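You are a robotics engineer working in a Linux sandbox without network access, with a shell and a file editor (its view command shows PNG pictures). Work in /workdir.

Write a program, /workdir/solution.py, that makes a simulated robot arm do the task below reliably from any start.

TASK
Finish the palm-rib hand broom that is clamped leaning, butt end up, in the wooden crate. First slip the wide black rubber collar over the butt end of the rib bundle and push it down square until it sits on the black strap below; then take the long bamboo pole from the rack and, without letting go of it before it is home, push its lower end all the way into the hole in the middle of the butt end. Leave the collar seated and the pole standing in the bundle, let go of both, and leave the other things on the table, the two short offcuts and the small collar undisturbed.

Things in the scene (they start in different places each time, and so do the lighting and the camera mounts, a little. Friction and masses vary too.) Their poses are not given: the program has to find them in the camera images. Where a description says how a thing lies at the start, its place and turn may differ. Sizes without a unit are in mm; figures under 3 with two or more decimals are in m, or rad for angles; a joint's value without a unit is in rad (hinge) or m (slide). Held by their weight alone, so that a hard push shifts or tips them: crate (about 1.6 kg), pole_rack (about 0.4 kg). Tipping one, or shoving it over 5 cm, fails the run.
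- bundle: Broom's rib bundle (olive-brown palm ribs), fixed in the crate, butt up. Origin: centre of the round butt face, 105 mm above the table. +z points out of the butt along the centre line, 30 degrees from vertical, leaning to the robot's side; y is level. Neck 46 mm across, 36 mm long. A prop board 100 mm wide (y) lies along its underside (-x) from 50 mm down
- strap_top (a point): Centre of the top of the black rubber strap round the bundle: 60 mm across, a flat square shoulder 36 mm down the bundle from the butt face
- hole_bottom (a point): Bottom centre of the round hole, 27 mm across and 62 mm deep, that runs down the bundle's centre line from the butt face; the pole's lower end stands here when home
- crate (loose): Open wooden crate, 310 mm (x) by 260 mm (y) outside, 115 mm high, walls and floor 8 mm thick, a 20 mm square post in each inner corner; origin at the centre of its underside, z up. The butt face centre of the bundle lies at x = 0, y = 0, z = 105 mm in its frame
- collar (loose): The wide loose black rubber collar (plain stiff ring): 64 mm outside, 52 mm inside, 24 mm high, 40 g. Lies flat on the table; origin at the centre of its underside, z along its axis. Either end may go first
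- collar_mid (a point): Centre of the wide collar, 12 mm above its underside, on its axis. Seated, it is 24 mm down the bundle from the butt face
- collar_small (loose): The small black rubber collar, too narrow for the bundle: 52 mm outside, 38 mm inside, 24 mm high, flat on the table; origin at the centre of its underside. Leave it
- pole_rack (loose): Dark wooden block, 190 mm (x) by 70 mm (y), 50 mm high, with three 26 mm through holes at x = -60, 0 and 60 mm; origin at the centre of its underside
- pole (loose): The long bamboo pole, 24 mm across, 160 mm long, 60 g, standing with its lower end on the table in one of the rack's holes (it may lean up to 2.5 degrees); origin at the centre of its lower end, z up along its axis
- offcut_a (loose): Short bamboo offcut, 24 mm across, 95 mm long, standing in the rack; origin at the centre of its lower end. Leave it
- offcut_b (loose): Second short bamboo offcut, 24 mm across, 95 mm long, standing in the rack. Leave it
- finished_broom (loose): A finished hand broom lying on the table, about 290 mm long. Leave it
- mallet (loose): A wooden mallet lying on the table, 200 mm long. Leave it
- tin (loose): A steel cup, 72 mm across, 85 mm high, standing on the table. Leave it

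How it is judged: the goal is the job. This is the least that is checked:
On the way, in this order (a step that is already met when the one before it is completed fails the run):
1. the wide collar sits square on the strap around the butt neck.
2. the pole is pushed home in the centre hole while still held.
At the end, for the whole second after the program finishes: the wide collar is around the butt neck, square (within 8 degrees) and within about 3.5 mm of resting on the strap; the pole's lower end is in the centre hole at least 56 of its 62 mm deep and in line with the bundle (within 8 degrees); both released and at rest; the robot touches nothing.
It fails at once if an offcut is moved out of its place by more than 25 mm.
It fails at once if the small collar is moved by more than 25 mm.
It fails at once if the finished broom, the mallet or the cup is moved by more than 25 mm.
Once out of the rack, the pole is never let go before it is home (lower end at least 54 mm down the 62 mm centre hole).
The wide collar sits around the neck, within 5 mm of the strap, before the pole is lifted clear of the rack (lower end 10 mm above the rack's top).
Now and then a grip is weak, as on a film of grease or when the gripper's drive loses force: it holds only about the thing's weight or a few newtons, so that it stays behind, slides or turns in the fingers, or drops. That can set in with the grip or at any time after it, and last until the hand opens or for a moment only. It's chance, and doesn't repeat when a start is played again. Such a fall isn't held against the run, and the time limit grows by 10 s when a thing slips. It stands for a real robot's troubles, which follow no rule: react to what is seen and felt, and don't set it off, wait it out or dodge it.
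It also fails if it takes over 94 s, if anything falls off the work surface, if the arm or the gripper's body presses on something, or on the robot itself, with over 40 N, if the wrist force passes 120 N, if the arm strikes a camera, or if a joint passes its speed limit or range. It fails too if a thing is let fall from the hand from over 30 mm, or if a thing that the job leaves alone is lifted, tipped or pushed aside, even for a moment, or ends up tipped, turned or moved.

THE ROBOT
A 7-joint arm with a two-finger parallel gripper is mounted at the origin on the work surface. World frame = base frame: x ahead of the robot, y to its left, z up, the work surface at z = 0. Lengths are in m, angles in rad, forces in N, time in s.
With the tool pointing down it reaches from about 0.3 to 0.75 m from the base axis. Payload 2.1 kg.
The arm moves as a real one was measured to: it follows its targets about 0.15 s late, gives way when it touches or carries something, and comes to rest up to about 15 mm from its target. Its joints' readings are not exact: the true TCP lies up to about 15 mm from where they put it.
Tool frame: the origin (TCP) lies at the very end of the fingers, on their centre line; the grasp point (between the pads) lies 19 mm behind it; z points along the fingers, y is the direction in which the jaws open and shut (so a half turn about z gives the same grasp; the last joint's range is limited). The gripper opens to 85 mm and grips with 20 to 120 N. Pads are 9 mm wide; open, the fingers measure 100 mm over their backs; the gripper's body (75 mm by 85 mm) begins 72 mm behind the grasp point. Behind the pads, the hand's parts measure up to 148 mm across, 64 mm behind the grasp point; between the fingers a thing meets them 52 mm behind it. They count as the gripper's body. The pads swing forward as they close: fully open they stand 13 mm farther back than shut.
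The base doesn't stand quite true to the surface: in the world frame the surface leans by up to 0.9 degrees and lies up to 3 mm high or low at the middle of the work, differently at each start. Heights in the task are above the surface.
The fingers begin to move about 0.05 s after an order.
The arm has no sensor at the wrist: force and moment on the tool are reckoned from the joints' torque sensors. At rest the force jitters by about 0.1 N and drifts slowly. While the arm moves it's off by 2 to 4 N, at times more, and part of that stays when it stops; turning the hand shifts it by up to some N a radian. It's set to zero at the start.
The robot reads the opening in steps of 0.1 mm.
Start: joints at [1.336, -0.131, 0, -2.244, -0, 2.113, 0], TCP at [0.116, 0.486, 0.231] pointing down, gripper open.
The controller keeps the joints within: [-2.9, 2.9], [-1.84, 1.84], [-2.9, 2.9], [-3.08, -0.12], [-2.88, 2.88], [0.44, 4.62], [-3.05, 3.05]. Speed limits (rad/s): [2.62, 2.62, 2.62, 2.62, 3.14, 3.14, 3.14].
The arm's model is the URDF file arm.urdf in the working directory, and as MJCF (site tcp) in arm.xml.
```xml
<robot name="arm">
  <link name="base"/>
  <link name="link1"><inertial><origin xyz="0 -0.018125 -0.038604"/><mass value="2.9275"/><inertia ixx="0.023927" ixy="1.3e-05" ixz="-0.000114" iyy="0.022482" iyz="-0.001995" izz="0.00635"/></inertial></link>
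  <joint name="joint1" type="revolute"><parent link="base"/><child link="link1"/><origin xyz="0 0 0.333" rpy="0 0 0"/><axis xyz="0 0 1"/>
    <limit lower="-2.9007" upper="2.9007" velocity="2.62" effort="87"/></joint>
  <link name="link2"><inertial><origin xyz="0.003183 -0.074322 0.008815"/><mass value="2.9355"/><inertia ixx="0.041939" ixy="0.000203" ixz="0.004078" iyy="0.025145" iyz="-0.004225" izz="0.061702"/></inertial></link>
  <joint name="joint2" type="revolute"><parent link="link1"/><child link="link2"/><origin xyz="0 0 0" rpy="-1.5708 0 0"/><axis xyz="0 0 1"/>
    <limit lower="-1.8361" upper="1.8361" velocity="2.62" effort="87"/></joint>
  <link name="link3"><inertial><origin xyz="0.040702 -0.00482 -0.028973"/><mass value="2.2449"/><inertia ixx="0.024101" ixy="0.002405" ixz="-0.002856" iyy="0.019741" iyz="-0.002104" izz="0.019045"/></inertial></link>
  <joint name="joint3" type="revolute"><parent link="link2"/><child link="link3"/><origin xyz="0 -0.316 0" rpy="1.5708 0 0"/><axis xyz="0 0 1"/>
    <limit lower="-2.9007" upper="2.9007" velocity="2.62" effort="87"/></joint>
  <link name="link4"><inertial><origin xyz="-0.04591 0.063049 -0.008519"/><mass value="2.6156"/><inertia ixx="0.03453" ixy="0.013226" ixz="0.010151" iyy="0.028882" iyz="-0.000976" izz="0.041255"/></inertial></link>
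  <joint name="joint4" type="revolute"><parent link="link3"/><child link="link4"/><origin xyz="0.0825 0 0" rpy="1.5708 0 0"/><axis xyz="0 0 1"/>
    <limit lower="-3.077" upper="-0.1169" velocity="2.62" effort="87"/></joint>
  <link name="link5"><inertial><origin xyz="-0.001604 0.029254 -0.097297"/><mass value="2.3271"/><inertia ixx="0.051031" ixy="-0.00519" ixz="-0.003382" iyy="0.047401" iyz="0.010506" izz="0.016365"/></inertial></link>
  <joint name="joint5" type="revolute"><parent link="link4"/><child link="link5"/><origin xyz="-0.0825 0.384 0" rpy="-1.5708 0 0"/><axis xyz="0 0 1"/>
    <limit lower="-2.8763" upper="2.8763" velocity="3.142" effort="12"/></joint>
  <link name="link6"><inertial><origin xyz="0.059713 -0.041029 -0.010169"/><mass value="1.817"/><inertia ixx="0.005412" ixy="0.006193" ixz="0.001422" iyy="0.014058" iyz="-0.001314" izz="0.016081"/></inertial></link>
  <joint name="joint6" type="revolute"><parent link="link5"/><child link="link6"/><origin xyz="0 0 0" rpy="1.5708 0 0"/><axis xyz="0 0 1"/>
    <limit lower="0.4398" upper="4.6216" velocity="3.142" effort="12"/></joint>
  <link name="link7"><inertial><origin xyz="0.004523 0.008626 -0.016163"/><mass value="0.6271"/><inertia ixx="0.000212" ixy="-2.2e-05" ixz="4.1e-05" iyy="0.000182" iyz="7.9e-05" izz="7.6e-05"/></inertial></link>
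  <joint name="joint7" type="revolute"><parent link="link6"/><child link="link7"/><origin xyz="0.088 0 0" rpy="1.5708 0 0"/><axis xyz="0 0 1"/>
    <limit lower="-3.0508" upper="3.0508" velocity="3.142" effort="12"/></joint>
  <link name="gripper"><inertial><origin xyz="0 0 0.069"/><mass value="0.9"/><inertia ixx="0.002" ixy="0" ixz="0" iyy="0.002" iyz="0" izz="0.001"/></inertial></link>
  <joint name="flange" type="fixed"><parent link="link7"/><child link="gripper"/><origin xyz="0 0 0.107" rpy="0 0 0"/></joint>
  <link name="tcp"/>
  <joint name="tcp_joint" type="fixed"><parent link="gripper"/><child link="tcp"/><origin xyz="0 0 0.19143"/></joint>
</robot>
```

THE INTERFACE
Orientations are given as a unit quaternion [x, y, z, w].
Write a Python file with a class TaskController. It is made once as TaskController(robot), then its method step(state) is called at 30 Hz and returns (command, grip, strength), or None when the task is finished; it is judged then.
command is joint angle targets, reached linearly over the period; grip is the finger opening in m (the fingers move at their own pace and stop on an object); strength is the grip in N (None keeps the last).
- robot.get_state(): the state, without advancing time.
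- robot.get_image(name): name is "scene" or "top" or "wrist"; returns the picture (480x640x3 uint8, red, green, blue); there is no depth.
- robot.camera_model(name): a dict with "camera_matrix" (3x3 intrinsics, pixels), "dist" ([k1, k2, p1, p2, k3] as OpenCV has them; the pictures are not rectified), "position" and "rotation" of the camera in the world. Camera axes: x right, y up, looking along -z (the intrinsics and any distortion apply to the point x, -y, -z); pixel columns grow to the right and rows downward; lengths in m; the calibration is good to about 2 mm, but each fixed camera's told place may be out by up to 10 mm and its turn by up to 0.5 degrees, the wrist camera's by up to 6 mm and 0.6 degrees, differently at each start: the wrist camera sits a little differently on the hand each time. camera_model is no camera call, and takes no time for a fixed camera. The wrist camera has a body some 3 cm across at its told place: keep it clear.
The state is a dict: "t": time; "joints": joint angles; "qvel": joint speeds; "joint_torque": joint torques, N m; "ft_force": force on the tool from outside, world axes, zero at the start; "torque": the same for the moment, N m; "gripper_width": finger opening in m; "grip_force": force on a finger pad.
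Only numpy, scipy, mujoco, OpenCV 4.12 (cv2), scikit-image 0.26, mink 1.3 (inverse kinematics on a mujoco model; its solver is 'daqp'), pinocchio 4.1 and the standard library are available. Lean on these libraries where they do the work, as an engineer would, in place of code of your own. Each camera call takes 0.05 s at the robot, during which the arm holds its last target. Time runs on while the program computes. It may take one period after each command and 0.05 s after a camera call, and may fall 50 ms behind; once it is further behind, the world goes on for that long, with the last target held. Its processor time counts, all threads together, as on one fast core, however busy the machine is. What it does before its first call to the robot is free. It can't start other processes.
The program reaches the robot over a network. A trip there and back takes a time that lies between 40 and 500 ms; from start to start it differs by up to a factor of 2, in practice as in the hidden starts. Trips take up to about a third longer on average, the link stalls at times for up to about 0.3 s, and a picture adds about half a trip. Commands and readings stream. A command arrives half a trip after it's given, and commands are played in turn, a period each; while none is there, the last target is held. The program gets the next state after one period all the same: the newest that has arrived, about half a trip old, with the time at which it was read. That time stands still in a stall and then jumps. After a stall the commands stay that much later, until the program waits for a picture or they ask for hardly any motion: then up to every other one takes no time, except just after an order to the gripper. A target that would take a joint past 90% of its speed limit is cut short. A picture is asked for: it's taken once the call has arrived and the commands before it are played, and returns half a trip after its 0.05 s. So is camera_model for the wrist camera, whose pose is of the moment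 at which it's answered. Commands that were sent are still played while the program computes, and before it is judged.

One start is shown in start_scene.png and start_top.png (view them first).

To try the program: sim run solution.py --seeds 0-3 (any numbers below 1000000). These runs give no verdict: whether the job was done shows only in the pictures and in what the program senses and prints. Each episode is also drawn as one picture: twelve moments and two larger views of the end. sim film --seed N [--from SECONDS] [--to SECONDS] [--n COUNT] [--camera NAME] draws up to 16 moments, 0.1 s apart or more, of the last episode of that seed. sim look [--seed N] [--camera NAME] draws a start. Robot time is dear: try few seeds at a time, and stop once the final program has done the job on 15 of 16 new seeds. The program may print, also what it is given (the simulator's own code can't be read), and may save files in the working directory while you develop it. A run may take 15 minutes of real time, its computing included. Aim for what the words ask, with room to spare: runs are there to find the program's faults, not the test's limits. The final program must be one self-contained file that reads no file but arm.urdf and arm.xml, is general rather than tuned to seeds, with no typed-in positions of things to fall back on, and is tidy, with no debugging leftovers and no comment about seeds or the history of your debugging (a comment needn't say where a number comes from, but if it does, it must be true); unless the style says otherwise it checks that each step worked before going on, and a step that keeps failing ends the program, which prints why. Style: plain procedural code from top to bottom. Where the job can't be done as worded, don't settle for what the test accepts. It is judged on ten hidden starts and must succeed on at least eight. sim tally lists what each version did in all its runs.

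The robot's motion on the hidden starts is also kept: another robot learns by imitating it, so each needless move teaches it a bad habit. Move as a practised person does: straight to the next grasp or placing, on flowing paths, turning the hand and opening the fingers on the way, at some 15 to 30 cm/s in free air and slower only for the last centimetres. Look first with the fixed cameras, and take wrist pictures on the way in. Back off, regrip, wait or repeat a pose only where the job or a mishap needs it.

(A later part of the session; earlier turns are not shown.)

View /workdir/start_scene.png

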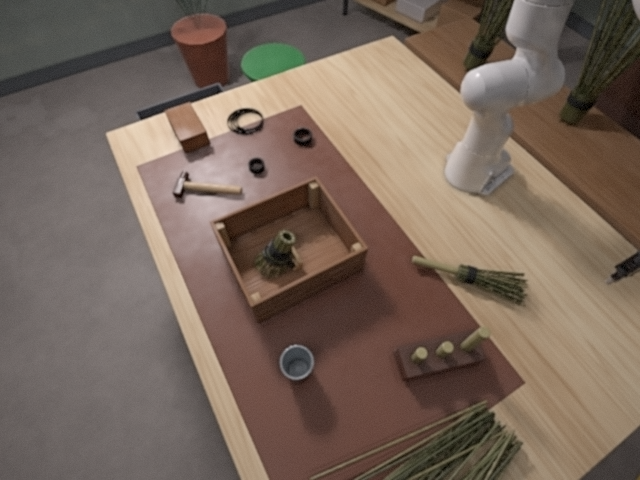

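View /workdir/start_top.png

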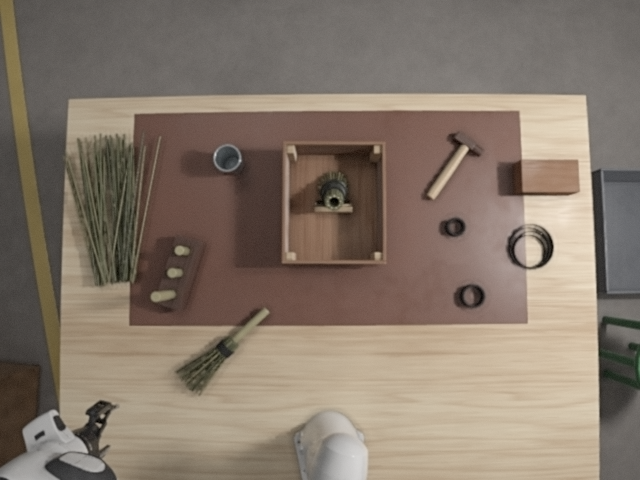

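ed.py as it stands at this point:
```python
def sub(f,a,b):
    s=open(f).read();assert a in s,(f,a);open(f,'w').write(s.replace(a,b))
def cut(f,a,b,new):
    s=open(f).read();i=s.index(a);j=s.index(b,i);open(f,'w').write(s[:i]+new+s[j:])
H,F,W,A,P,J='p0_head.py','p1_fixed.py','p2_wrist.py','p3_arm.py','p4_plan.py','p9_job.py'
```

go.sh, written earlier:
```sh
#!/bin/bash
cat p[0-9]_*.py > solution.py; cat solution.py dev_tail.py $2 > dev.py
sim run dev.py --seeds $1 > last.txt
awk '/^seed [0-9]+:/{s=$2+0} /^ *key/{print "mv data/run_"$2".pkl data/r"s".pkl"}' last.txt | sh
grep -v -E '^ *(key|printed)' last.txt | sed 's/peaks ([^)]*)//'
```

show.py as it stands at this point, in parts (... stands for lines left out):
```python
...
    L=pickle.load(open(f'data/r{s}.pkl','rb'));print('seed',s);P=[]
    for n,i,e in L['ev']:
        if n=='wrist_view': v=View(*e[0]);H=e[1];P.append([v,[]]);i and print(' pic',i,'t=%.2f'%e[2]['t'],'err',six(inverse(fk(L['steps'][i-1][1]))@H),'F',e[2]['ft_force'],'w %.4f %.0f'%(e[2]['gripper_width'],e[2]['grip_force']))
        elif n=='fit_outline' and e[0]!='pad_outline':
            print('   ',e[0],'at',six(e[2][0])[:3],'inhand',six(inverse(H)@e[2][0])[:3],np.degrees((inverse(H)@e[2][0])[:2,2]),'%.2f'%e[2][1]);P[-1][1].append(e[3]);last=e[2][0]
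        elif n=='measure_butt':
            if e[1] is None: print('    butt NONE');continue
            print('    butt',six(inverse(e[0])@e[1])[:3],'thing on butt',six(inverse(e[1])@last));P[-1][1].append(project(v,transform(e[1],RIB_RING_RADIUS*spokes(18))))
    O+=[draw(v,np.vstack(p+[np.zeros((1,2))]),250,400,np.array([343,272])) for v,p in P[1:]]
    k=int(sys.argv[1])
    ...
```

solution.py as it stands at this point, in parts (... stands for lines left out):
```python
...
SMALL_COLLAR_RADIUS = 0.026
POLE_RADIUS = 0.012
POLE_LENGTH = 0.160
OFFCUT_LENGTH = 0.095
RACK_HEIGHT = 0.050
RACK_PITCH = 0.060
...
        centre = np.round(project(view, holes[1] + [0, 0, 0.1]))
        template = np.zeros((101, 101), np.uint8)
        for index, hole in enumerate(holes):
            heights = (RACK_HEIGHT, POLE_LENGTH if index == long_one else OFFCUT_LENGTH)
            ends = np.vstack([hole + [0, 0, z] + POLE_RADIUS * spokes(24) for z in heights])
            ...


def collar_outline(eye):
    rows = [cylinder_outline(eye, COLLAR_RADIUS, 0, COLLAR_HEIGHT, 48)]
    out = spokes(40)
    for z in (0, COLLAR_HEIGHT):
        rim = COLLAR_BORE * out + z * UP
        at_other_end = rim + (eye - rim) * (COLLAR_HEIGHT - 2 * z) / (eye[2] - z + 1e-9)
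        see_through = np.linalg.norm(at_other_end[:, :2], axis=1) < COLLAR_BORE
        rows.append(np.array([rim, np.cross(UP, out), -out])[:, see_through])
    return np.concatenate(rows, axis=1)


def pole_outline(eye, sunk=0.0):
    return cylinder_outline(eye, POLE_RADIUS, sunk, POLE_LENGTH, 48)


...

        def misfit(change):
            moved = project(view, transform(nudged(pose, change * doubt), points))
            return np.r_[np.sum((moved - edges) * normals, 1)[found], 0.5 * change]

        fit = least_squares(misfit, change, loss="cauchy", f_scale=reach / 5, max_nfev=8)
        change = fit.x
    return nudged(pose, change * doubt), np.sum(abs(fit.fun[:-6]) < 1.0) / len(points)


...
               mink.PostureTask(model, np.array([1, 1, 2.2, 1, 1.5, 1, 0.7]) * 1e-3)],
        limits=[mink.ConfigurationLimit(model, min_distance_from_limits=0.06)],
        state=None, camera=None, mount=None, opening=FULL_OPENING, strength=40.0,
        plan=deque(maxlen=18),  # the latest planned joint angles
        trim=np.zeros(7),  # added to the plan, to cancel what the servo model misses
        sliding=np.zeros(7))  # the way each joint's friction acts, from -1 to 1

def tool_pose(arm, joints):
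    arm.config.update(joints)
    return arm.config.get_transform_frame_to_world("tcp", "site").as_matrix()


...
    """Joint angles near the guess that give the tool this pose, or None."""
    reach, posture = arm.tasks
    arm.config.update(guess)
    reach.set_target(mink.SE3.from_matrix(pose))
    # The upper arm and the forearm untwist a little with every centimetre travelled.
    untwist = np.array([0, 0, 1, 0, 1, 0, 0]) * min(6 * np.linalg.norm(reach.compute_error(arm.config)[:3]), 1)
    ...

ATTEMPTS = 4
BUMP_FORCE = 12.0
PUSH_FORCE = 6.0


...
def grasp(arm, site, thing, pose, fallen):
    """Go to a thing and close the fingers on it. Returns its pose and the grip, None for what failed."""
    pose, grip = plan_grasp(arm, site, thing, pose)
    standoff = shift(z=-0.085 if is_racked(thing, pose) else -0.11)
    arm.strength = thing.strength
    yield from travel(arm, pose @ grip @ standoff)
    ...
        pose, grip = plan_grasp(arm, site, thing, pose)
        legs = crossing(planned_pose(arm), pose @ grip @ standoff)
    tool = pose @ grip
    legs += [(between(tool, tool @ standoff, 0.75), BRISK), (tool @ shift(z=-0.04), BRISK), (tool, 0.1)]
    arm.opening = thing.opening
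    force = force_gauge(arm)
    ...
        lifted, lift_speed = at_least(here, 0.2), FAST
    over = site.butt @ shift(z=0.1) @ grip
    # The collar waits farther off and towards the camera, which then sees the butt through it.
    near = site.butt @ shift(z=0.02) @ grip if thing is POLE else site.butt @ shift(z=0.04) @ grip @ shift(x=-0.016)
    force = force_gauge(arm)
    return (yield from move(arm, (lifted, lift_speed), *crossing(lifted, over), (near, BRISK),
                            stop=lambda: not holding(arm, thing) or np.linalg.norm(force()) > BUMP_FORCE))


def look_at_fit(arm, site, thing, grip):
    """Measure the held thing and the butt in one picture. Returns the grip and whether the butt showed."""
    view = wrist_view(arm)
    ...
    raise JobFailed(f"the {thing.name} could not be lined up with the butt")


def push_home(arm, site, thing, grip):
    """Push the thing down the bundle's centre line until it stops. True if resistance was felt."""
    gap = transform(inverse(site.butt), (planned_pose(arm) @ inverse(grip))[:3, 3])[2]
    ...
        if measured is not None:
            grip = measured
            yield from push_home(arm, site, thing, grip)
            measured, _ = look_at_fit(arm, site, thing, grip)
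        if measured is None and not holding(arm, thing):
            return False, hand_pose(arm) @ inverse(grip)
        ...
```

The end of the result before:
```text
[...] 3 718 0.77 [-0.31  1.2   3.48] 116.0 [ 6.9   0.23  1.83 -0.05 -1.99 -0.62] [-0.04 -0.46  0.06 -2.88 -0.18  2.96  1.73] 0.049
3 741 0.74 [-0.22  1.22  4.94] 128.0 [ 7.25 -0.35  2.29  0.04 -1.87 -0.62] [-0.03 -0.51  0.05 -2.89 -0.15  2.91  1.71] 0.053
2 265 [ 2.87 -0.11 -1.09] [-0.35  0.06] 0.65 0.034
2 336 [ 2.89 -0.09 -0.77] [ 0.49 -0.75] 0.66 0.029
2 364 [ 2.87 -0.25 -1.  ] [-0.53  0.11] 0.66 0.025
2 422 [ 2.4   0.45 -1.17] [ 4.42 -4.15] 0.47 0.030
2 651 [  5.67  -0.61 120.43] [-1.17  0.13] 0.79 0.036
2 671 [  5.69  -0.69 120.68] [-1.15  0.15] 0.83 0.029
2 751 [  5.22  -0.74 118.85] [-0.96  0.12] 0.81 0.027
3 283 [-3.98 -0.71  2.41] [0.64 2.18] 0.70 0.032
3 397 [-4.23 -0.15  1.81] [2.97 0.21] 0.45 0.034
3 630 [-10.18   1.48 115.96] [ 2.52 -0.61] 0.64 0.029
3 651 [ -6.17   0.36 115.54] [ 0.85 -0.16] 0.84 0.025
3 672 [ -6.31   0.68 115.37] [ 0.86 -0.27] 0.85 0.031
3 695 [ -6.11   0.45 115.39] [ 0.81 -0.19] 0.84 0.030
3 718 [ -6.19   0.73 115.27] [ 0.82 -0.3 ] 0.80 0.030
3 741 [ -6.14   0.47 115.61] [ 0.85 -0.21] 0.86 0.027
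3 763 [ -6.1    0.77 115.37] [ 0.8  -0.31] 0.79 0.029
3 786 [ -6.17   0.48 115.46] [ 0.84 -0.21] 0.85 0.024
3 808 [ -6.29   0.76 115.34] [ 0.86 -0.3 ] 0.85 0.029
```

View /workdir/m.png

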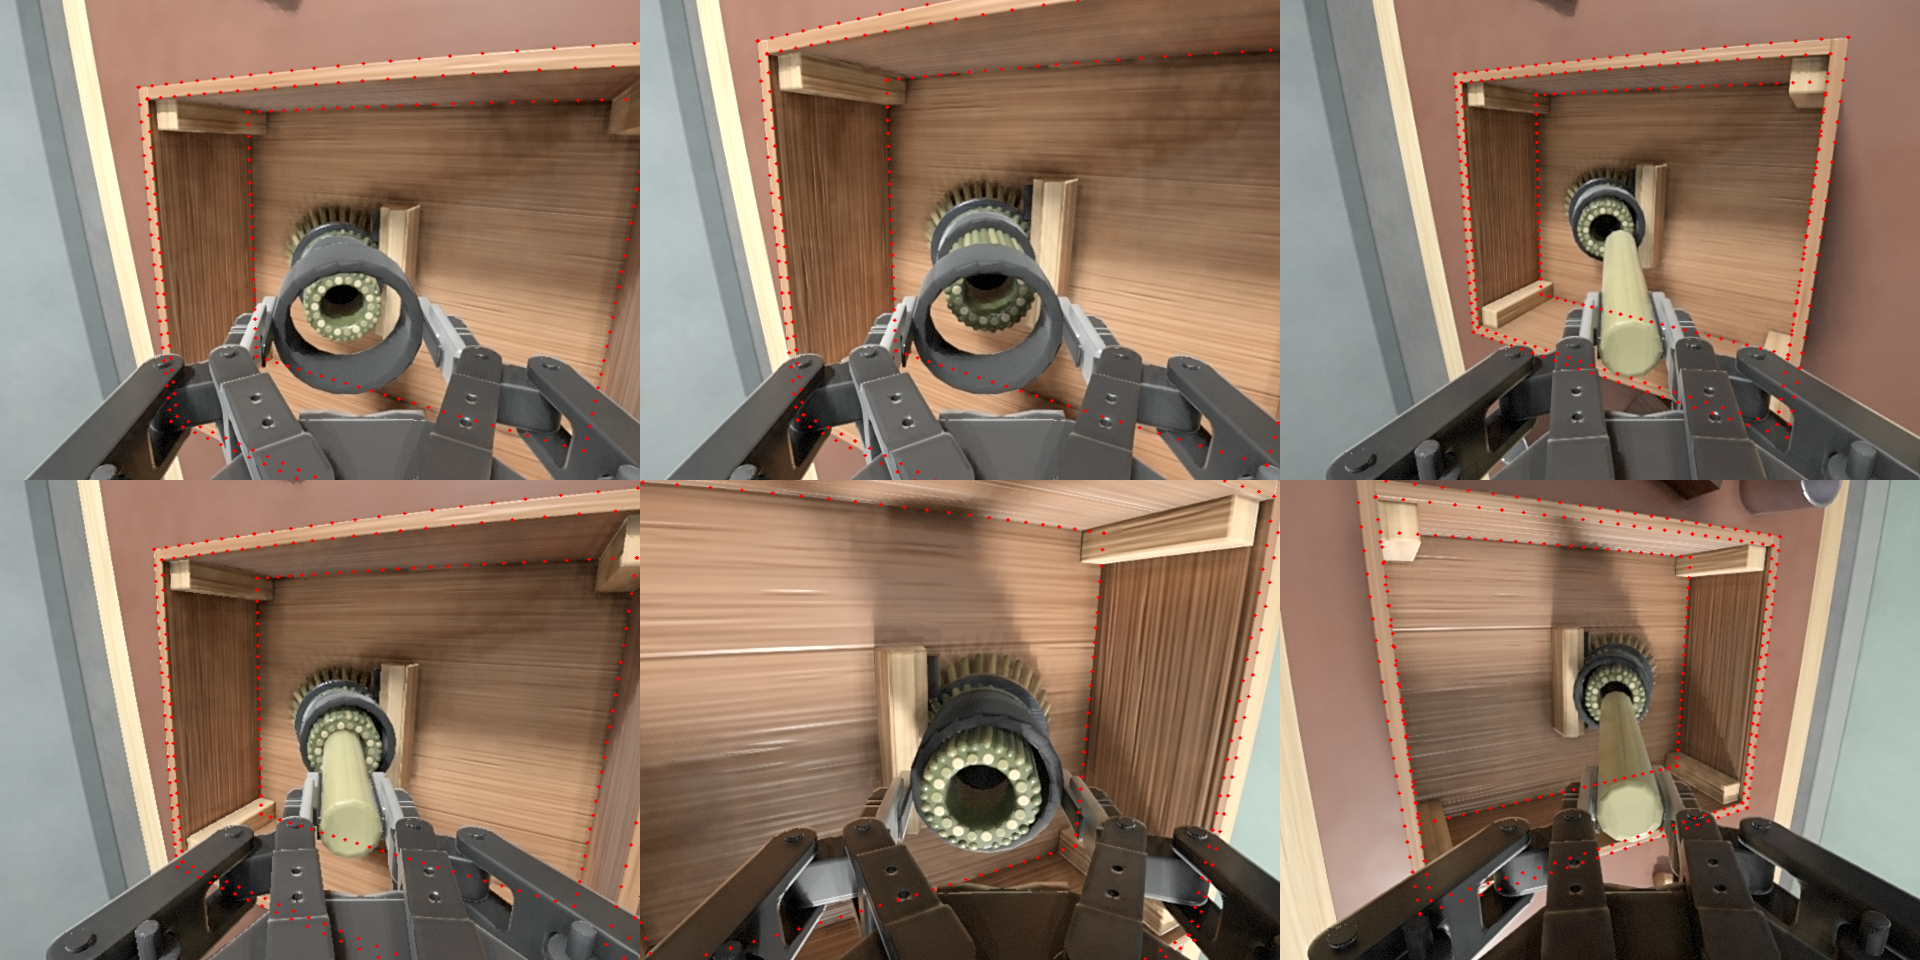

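```bash
cd /workdir; python3 - <<'E'
from ed import *
sub(H,"0.0168","0.0165")
sub(H,"OFFCUT_LENGTH","FACETING = 0.982  # the collar and the pole are polygons, on average this much slimmer than stated\nOFFCUT_LENGTH")
sub(W,"eye, COLLAR_RADIUS,","eye, FACETING * COLLAR_RADIUS,");sub(W,"eye, POLE_RADIUS,","eye, FACETING * POLE_RADIUS,")
sub(W,"    out = spokes(40)\n","    out, bore = spokes(40), FACETING * COLLAR_BORE\n");sub(W,"rim = COLLAR_BORE","rim = bore");sub(W,"< COLLAR_BORE","< bore")
sub(W,'''            return np.r_[np.sum((moved - edges) * normals, 1)[found], 0.5 * change]
''','''            miss = np.sum((moved - edges) * normals, 1)[found] / (reach / 5)
            return np.r_[reach / 5 * np.sign(miss) * np.sqrt(np.log1p(miss ** 2)), 0.7 * change]
''')
sub(W,'loss="cauchy", f_scale=reach / 5, ','');sub(W,"< 1.0) / len","< 0.65) / len")
sub(A,'"site").as_matrix()','"site").as_matrix() @ arm.skew');sub(A,"from_matrix(pose))","from_matrix(pose @ arm.skew.T))")
sub(A,"        plan=deque","        skew=np.eye(4),  # how the hand is really turned from what the joints say\n        plan=deque")
sub(J,"-0.085 if is_racked(thing, pose) else -0.11","-0.13 if fallen else -0.05 if thing is POLE else -0.06")
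sub(J,"(between(tool, tool @ standoff, 0.75), BRISK), (tool @ shift(z=-0.04), BRISK), (tool, 0.1)","(between(tool, tool @ standoff, 0.75), BRISK), (tool, 0.09)")
sub(J,"shift(z=0.04) @ grip @ shift(x=-0.016)","shift(z=0.035) @ grip @ shift(x=-0.012)")
cut(J,"def look_at_fit","def push_home",'''def correct_hand_turn(arm, view, site):
    """Learn from the crate's edges how the hand is really turned; the joints are a degree or two out."""
    seen, share = measure_crate(view, site.butt)
    if share > 0.5:
        to_hand = inverse(hand_pose(arm))
        extra = make_pose((to_hand @ site.butt @ inverse(to_hand @ seen))[:3, :3], 0)
        arm.skew = arm.skew @ extra
        site.butt = make_pose(site.butt[:3, :3], (hand_pose(arm) @ to_hand @ site.butt)[:3, 3])


def look_at_fit(arm, view, site, thing, grip):
    """Measure the held thing and the butt in one picture. Returns the grip and whether the butt showed."""
    grip = measure_grip(arm, view, site, thing, grip)
    if grip is None:
        return None, False
    pose = hand_pose(arm) @ inverse(grip)
    _, clutter, _ = outline_in_view(view, visible_outline(site, thing, pose), pose)
    butt = measure_butt(view, site.butt, *((0.018, 0.002) if site.butt_seen else (0.036, 0.012)), clutter)
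    if butt is not None:
        site.butt, site.butt_seen = butt, True
    return grip, butt is not None


def line_up(arm, site, thing, grip):
    """Look and correct until the way in is short enough to trust. Returns the grip, None if it is lost."""
    turn_known = False
    for look in range(ATTEMPTS + 2):
        yield from hold(arm, 0.15)
        view = wrist_view(arm)
        grip, butt_showed = look_at_fit(arm, view, site, thing, grip)
        if grip is None:
            return None
        if butt_showed and not turn_known:
            correct_hand_turn(arm, view, site)
            turn_known = True
        adopt_position(arm)
        offset = inverse(site.butt) @ hand_pose(arm) @ inverse(grip)
        centred = np.hypot(*offset[:2, 3]) < (0.035 if thing is COLLAR else 0.003 + 0.0005 * look)
        entry = solve_joints(arm, site.butt @ grip, arm.plan[-1])
        if butt_showed and centred and entry is not None and abs(entry - arm.plan[-1]).max() < 0.4:
            return grip
        aim = shift(z=0.01) if butt_showed else shift(*0.016 * spokes(3)[look % 3] + 0.04 * UP)
        yield from move(arm, (site.butt @ aim @ grip, 0.1))
    raise JobFailed(f"the {thing.name} could not be lined up with the butt")


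''')
sub(J,"_ = look_at_fit(arm, site","_ = look_at_fit(arm, wrist_view(arm), site")
sub(J,"PUSH_FORCE = 6.0","PUSH_FORCE = 5.0")
sub('show.py',"elif n=='fit_outline' and","elif n=='fit_outline' and e[0]=='crate_outline': print('    crate',six(inverse(lb)@e[2][0]),'%.2f'%e[2][1])\n        elif n=='fit_outline' and")
sub('show.py',"print('    butt',","lb=e[1];print('    butt',")
E
./go.sh 0-3; python3 show.py 0 0 1 2 3
```

View /workdir/m.png

```text
seed 0: ran (32.28 s, 0.81 s of it while the program computed)
  : {'wrist_N': 10.98, 'joint_speed': 0.46}
    Done: the collar is seated and the pole stands in the bundle.
seed 1: ran (25.65 s, 1.14 s of it while the program computed)
  : {'wrist_N': 14.01, 'joint_speed': 0.39}
    The collar stopped -0 mm short; backing off to line up again.
    The collar stopped 0 mm short; backing off to line up again.
    The collar stopped 2 mm short; backing off to line up again.
    The collar stopped 4 mm short; backing off to line up again.
    Stopped: the collar does not go home.
seed 2: ran (29.68 s, 0.71 s of it while the program computed)
  : {'wrist_N': 14.63, 'joint_speed': 0.46}
    Done: the collar is seated and the pole stands in the bundle.
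seed 3: ran (41.63 s, 0.93 s of it while the program computed)
  : {'wrist_N': 13.99, 'joint_speed': 0.54}
    The collar stopped 2 mm short; backing off to line up again.
    Stopped: the pole is not seen standing in the bundle.
seed 0 drawn, picture: /workdir/pics/film_21_0.png
seed 1 drawn, picture: /workdir/pics/film_21_1.png
seed 2 drawn, picture: /workdir/pics/film_21_2.png
seed 3 drawn, picture: /workdir/pics/film_21_3.png
4 run
seed 0
 pic 143 t=6.42 err [ 0.9  -1.02 -1.55  0.08  0.09  0.01] F [-0.99  0.5  -0.32] w 0.0850 0
    collar_outline at [ 582.47 -384.42    6.54] inhand [-19.4    4.58  55.01] [ 0.06 -0.09] 0.77
 pic 323 t=12.74 err [-0.94  0.15  0.64  0.05  0.01 -0.02] F [ 0.11  0.77 -0.75] w 0.0601 43
    collar_outline at [545.73  83.64 156.41] inhand [ 1.58 -0.1   4.48] [-1.87  0.32] 0.58
    butt [5.37 1.87 6.02] thing on butt [-3.78 -1.78 52.42  1.76  0.2   0.02]
    crate [-0.33 -0.89  2.99  1.22 -1.18 -0.51] 0.73
 pic 361 t=14.38 err [ 0.34  0.2  -0.32  1.15 -1.22 -0.46] F [-1.19  0.75 -0.42] w 0.0601 43
    collar_outline at [569.25  80.23 120.8 ] inhand [ 2.   -0.14  4.95] [-2.34  0.24] 0.63
    butt [-1.36  0.12 -0.41] thing on butt [ 1.52  0.63 10.25  0.47 -0.11 -0.02]
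 pic 402 t=16.09 err [-0.82 -0.02 -5.97  0.91 -1.08 -0.69] F [-6.46  1.19  6.25] w 0.0601 44
    collar_outline at [588.79  73.75  81.85] inhand [ 0.85 -0.24  4.47] [3.76 0.04] 0.39
    collar_outline at [590.42  83.78  83.48] inhand [10.93  0.28  2.47] [-32.87   0.6 ] 0.35
    butt [-0.69 -0.47  1.77] thing on butt [  0.91   8.8  -33.85  32.8    0.13   0.52]
 pic 495 t=19.62 err [-0.32  0.26  0.1   1.04 -1.24 -0.66] F [-0.77  0.42 -0.4 ] w 0.0790 0
    pole at [540.08 429.77  12.48] inhand [ -8.4    4.2  157.46] [ 1.39 -0.78] 0.92
 pic 633 t=24.70 err [ 0.08 -0.49  0.13  1.41 -1.24 -0.38] F [-1.77  0.86  0.02] w 0.0221 59
    pole at [562.52  85.06 127.56] inhand [  4.02   0.31 122.33] [-0.65 -0.27] 0.87
    butt [ 4.11 -2.63  0.42] thing on butt [-5.07  7.13 17.7   0.69 -0.02 -0.13]
    crate [-0.13 -0.26  1.67 -0.2  -0.19 -0.14] 0.78
 pic 651 t=25.70 err [-0.29  0.28 -0.01  1.36 -1.09 -0.65] F [-0.34  0.24  0.19] w 0.0221 59
    pole at [569.47  76.61 122.73] inhand [  4.18   0.35 123.04] [-0.51 -0.32] 0.86
    butt [-0.16  0.12  0.94] thing on butt [ 0.51 -0.4   8.36 -0.21 -0.07  0.01]
 pic 730 t=28.90 err [ 1.98 -0.27 -7.83  0.79 -0.97 -0.71] F [-7.94  3.04  7.55] w 0.0221 60
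    pole at [606.96  71.12  57.85] inhand [  3.87   0.31 124.24] [-0.08 -0.37] 0.84
    butt [-1.08  0.98  0.81] thing on butt [  1.9    0.72 -67.56  -0.39  -0.63   0.07]
 pic 778 t=30.92 err [ 0.9  -1.02  1.53  1.4  -0.9  -0.68] F [-0.48 -0.28  0.87] w 0.0550 0
    pole at [608.04  72.32  55.82] inhand [  3.9    1.03 204.86] [-0.49 -0.34] 0.81
seed 1
 pic 122 t=5.39 err [-0.07  0.87 -0.69 -0.1   0.01  0.12] F [-1.49  8.12  1.87] w 0.0850 0
    collar_outline at [ 355.99 -242.56    5.82] inhand [ 13.14 -21.19  54.89] [-0.02  0.13] 0.57
 pic 246 t=9.76 err [ 0.28  1.42  0.07 -0.11  0.03 -0.12] F [-5.79  4.77 -1.17] w 0.0614 48
    collar_outline at [529.23 -51.39 134.4 ] inhand [0.09 0.39 2.91] [-5.   -0.27] 0.68
    butt [ 13.41 -21.32   0.74] thing on butt [-14.18  33.39  33.66  -5.     0.24   0.11]
    crate [-0.45 -0.09 -0.79 -1.02 -0.04 -0.58] 0.81
 pic 276 t=11.07 err [ 0.55 -0.58  0.1  -0.04 -0.85 -0.66] F [-4.81  5.67 -2.  ] w 0.0614 48
    collar_outline at [560.33 -79.47 120.58] inhand [0.24 0.33 3.22] [-4.18 -0.16] 0.58
    butt [-2.21 -2.5  -2.88] thing on butt [ 2.85  1.82 12.43  0.65 -0.11  0.08]
 pic 318 t=12.78 err [-0.9   0.16 -5.43  0.26 -1.01 -0.38] F [-12.94   6.29   6.18] w 0.0614 48
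    collar_outline at [579.51 -74.93  81.  ] inhand [-2.17  0.05  0.35] [ 8.49 -0.49] 0.37
    collar_outline at [582.62 -86.22  78.22] inhand [9.68 0.56 2.4 ] [-33.17  -0.56] 0.38
    butt [-0.35  0.5   1.72] thing on butt [ -0.06  -9.38 -36.31 -31.21   0.17  -0.51]
 pic 358 t=14.43 err [ 0.21  0.68  0.05 -0.07 -0.99 -0.56] F [-5.33  5.23 -2.33] w 0.0614 48
    collar_outline at [556.85 -81.64 119.56] inhand [0.33 0.45 3.27] [-4.39 -0.35] 0.60
    butt [ 0.61 -0.84 -2.74] thing on butt [-1.22  0.65 14.48 -0.26 -0.04 -0.39]
    crate [-0.52  0.53  4.08  0.14 -0.01 -0.27] 0.54
 pic 401 t=16.23 err [-1.34 -0.63 -6.96  0.32 -0.87 -0.69] F [-13.79   4.66   5.51] w 0.0614 46
    collar_outline at [579.6  -74.85  81.21] inhand [-2.23  0.98  0.27] [ 8.3  -0.38] 0.34
    collar_outline at [583.05 -86.03  79.44] inhand [9.53 0.71 1.59] [-33.64  -0.56] 0.44
    butt [-0.63  0.95  2.92] thing on butt [  0.97  -9.35 -35.66 -31.57  -0.2   -0.56]
 pic 441 t=17.92 err [-0.07 -0.08  0.07 -0.05 -0.88 -0.86] F [-5.32  6.31 -2.03] w 0.0614 48
    collar_outline at [558.78 -80.86 120.12] inhand [0.18 0.32 3.2 ] [-5.73 -0.3 ] 0.51
    butt [ 0.56 -0.82 -2.59] thing on butt [ 0.89  0.98 13.62 -1.36 -0.43 -0.33]
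    crate [-1.35  1.07  2.84 -0.33  0.01  0.22] 0.82
 pic 482 t=19.60 err [-1.45 -0.43 -5.63  0.26 -1.23 -0.48] F [-11.28   4.51   3.78] w 0.0614 45
    collar_outline at [580.26 -75.59  79.93] inhand [-1.1   0.79  1.87] [ 6.28 -0.13] 0.33
    collar_outline at [582.23 -86.17  80.11] inhand [9.59 0.72 0.64] [-34.89  -0.31] 0.48
    butt [-0.63  0.33  2.21] thing on butt [  0.64  -8.94 -34.29 -31.76  -0.36  -0.41]
 pic 521 t=21.21 err [-0.06  0.06 -0.08 -0.03 -1.18 -0.62] F [-4.64  4.14 -2.07] w 0.0614 48
    collar_outline at [559.13 -80.93 118.73] inhand [0.54 0.19 3.61] [-4.76  0.14] 0.53
    butt [ 0.34 -0.18 -1.7 ] thing on butt [ 0.77  0.59 11.74  0.98 -0.72 -0.19]
    crate [ 0.88  1.11  4.03 -1.47  0.25  1.09] 0.63
 pic 566 t=23.00 err [-1.09 -0.2  -6.02  0.6  -2.68  0.61] F [-12.22   6.15   5.52] w 0.0614 45
    collar_outline at [578.86 -73.92  81.16] inhand [-2.42  0.58 -0.48] [11.37 -0.11] 0.27
    collar_outline at [578.86 -73.92  81.16] inhand [-2.42  0.58 -0.48] [11.37 -0.11] 0.27
    butt [ 0.05 -1.22  1.16] thing on butt [ -0.21   4.71 -32.27  16.23   0.04  -0.13]
seed 2
 pic 127 t=5.67 err [ 1.7  -1.49  0.02  0.09  0.1   0.05] F [-0.17 -0.34  0.72] w 0.0850 0
    collar_outline at [ 329.51 -277.05    0.43] inhand [-20.85  -4.88  59.54] [ 0.07 -0.11] 0.71
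 pic 263 t=10.46 err [-1.08 -1.33 -0.07  0.15 -0.18  0.03] F [-0.18 -0.92 -0.61] w 0.0615 43
    collar_outline at [529.9  -11.21 133.72] inhand [ 2.26 -0.16  3.59] [-2.86  0.39] 0.67
    butt [-0.93  1.6   6.05] thing on butt [  0.15 -12.85  27.57   2.62   0.46  -0.01]
    crate [-1.09 -0.28  0.62  0.98 -1.22 -0.42] 0.75
 pic 319 t=12.63 err [ 0.53  0.16 -0.01  1.22 -0.89 -0.35] F [-0.01 -1.51  0.04] w 0.0615 43
    collar_outline at [540.09  -0.03 117.93] inhand [ 2.12 -0.18  3.58] [-2.52  0.48] 0.72
    butt [-2.21  0.07 -1.15] thing on butt [ 2.35  0.32 11.18 -0.26  0.08 -0.08]
 pic 373 t=14.69 err [-0.9   0.04 -3.89  1.   -1.02 -0.65] F [-6.61  0.01  7.39] w 0.0615 43
    collar_outline at [560.95  -4.26  76.25] inhand [ 2.55 -0.18  4.14] [0.71 0.25] 0.42
    butt [-0.29 -0.83  0.83] thing on butt [  0.22   0.43 -36.38  -3.27  -0.45   0.26]
 pic 466 t=18.10 err [-0.23  0.54  0.05  1.14 -1.   -0.52] F [-0.18 -0.46  0.76] w 0.0790 0
    pole at [506.6  255.18   7.22] inhand [-10.87   0.72 162.77] [ 1.63 -0.23] 0.99
 pic 596 t=22.77 err [ 0.8  -1.64  0.93  1.59 -0.89 -0.4 ] F [-1.26 -1.84 -0.43] w 0.0218 60
    pole at [534.83   5.79 118.29] inhand [  4.58  -0.53 125.7 ] [-1.17  0.34] 0.78
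    butt [ 3.76 -2.88  0.88] thing on butt [-6.27  8.91 12.86  1.33  0.64 -0.03]
    crate [-0.11 -0.2   1.58 -0.36  0.13 -0.14] 0.75
 pic 614 t=23.68 err [-0.28  0.1  -0.32  1.05 -0.7  -0.55] F [-1.34 -0.65  0.7 ] w 0.0218 61
    pole at [540.99  -3.7  118.76] inhand [  4.74  -0.47 126.56] [-1.03  0.26] 0.72
    butt [-0.32  0.05  1.33] thing on butt [ 0.57 -0.38  8.12 -0.23 -0.12 -0.02]
 pic 689 t=26.57 err [ 1.7   0.08 -4.13  0.74 -0.7  -0.73] F [-8.78 -0.37  7.32] w 0.0218 62
    pole at [579.15  -8.17  52.93] inhand [  4.76  -0.37 129.18] [ 0.07 -0.09] 0.77
    butt [-0.78  1.92  0.64] thing on butt [  1.68  -0.41 -68.71  -1.19  -0.7    0.16]
 pic 736 t=28.34 err [ 0.3   0.33  0.13  0.98 -0.63 -0.52] F [ 0.61 -0.26 -0.06] w 0.0550 0
    pole at [577.07  -8.44  56.86] inhand [  3.85  -0.83 204.66] [-1.24 -1.22] 0.91
seed 3
 pic 142 t=6.36 err [-0.7   0.99 -1.7  -0.1  -0.05  0.07] F [-1.19 -1.28 -0.24] w 0.0850 0
    collar_outline at [ 536.04 -388.25    2.23] inhand [14.   -3.14 59.5 ] [-0.1   0.11] 0.67
 pic 278 t=11.25 err [ 1.07  1.9   1.03 -0.43  0.03 -0.07] F [-1.9  -2.38 -1.99] w 0.0620 44
    collar_outline at [501.14  19.1  134.76] inhand [-0.76  0.14  3.78] [-4.92  0.54] 0.76
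    butt [ 9.5   6.27 -1.36] thing on butt [-9.77  4.45 35.88 -5.09 -0.33  0.12]
    crate [-0.36  0.94  2.07  0.04 -1.86 -0.86] 0.69
 pic 377 t=14.93 err [-0.9  -0.29 -0.61 -1.74 -0.25 -0.83] F [-3.4  -1.87 -2.74] w 0.0620 44
    collar_outline at [521.39  16.73 117.79] inhand [-1.23  0.    3.12] [-4.85  0.83] 0.66
    butt [-0.34 -2.24 -0.27] thing on butt [ 0.78  3.51 11.66  0.37 -0.41  0.02]
 pic 478 t=18.71 err [-1.9  -3.98 -3.99 -1.28  0.6  -0.83] F [-7.59 -0.32  6.4 ] w 0.0620 44
    collar_outline at [546.74  16.06  80.06] inhand [-1.79  0.17  2.49] [2.93 0.88] 0.34
    collar_outline at [546.85   6.67  80.61] inhand [7.53 0.06 1.21] [-32.53   1.01] 0.39
    butt [1.77 0.41 0.45] thing on butt [  2.15  -7.84 -33.53 -30.3   -0.67   0.25]
 pic 576 t=22.35 err [ 1.26  0.21  0.71 -1.95  0.4  -0.88] F [-0.65 -2.03 -1.93] w 0.0619 44
    collar_outline at [525.42  14.85 117.31] inhand [-2.41 -0.19  4.32] [-19.11   1.38] 0.36
    collar_outline at [525.    13.33 117.87] inhand [-0.95 -0.07  3.49] [-4.92  1.13] 0.64
    butt [-0.98  0.48 -0.62] thing on butt [ 3.05 -0.91 10.16 -0.98 -0.78 -0.06]
    crate [-1.13  0.6   1.38 -0.26 -0.08  0.08] 0.72
 pic 679 t=26.20 err [-2.65 -1.21 -1.4  -1.59 -0.13 -0.58] F [-8.77 -0.31  7.32] w 0.0620 45
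    collar_outline at [545.53  18.14  78.61] inhand [-1.62 -0.13  2.79] [2.01 1.12] 0.40
    butt [ 1.07 -0.55  0.34] thing on butt [  0.27   3.67 -34.54   6.86  -0.34  -0.41]
 pic 793 t=30.30 err [-0.49  0.96  1.29 -2.07 -0.23 -0.77] F [-0.61 -2.53 -0.18] w 0.0790 0
    pole at [535.33 291.12   5.41] inhand [ -4.03  -6.16 163.28] [1.52 0.36] 0.71
 pic 928 t=35.11 err [-0.77  1.38  1.33 -2.24 -0.34 -0.82] F [-1.35 -2.08 -2.22] w 0.0221 59
    pole at [518.14  11.37 122.53] inhand [  3.19  -0.08 121.96] [-1.32  0.01] 0.82
    butt [-3.17 -0.18  1.32] thing on butt [ 1.49 -1.95 15.99 -1.18  0.24  0.05]
    crate [-0.21  0.36  1.56  0.01  0.11 -0.06] 0.78
 pic 1008 t=38.30 err [-1.27 -3.08 -9.73 -1.14 -0.5  -0.75] F [-10.78  -4.38   9.5 ] w 0.0221 60
    pole at [561.55  14.45  54.16] inhand [  5.25  -0.54 123.31] [-1.75  0.14] 0.57
    butt [3.78 2.64 0.2 ] thing on butt [  0.91  -3.01 -65.17  -0.15  -0.81  -0.1 ]
 pic 1056 t=40.19 err [ 0.1  -0.26 -0.71 -1.7  -0.21 -0.92] F [-2.02 -2.78 -1.36] w 0.0550 0
    pole at [558.69  31.21  63.16] inhand [-11.93  -2.52 195.59] [ 0.93 -1.12] 0.26
```

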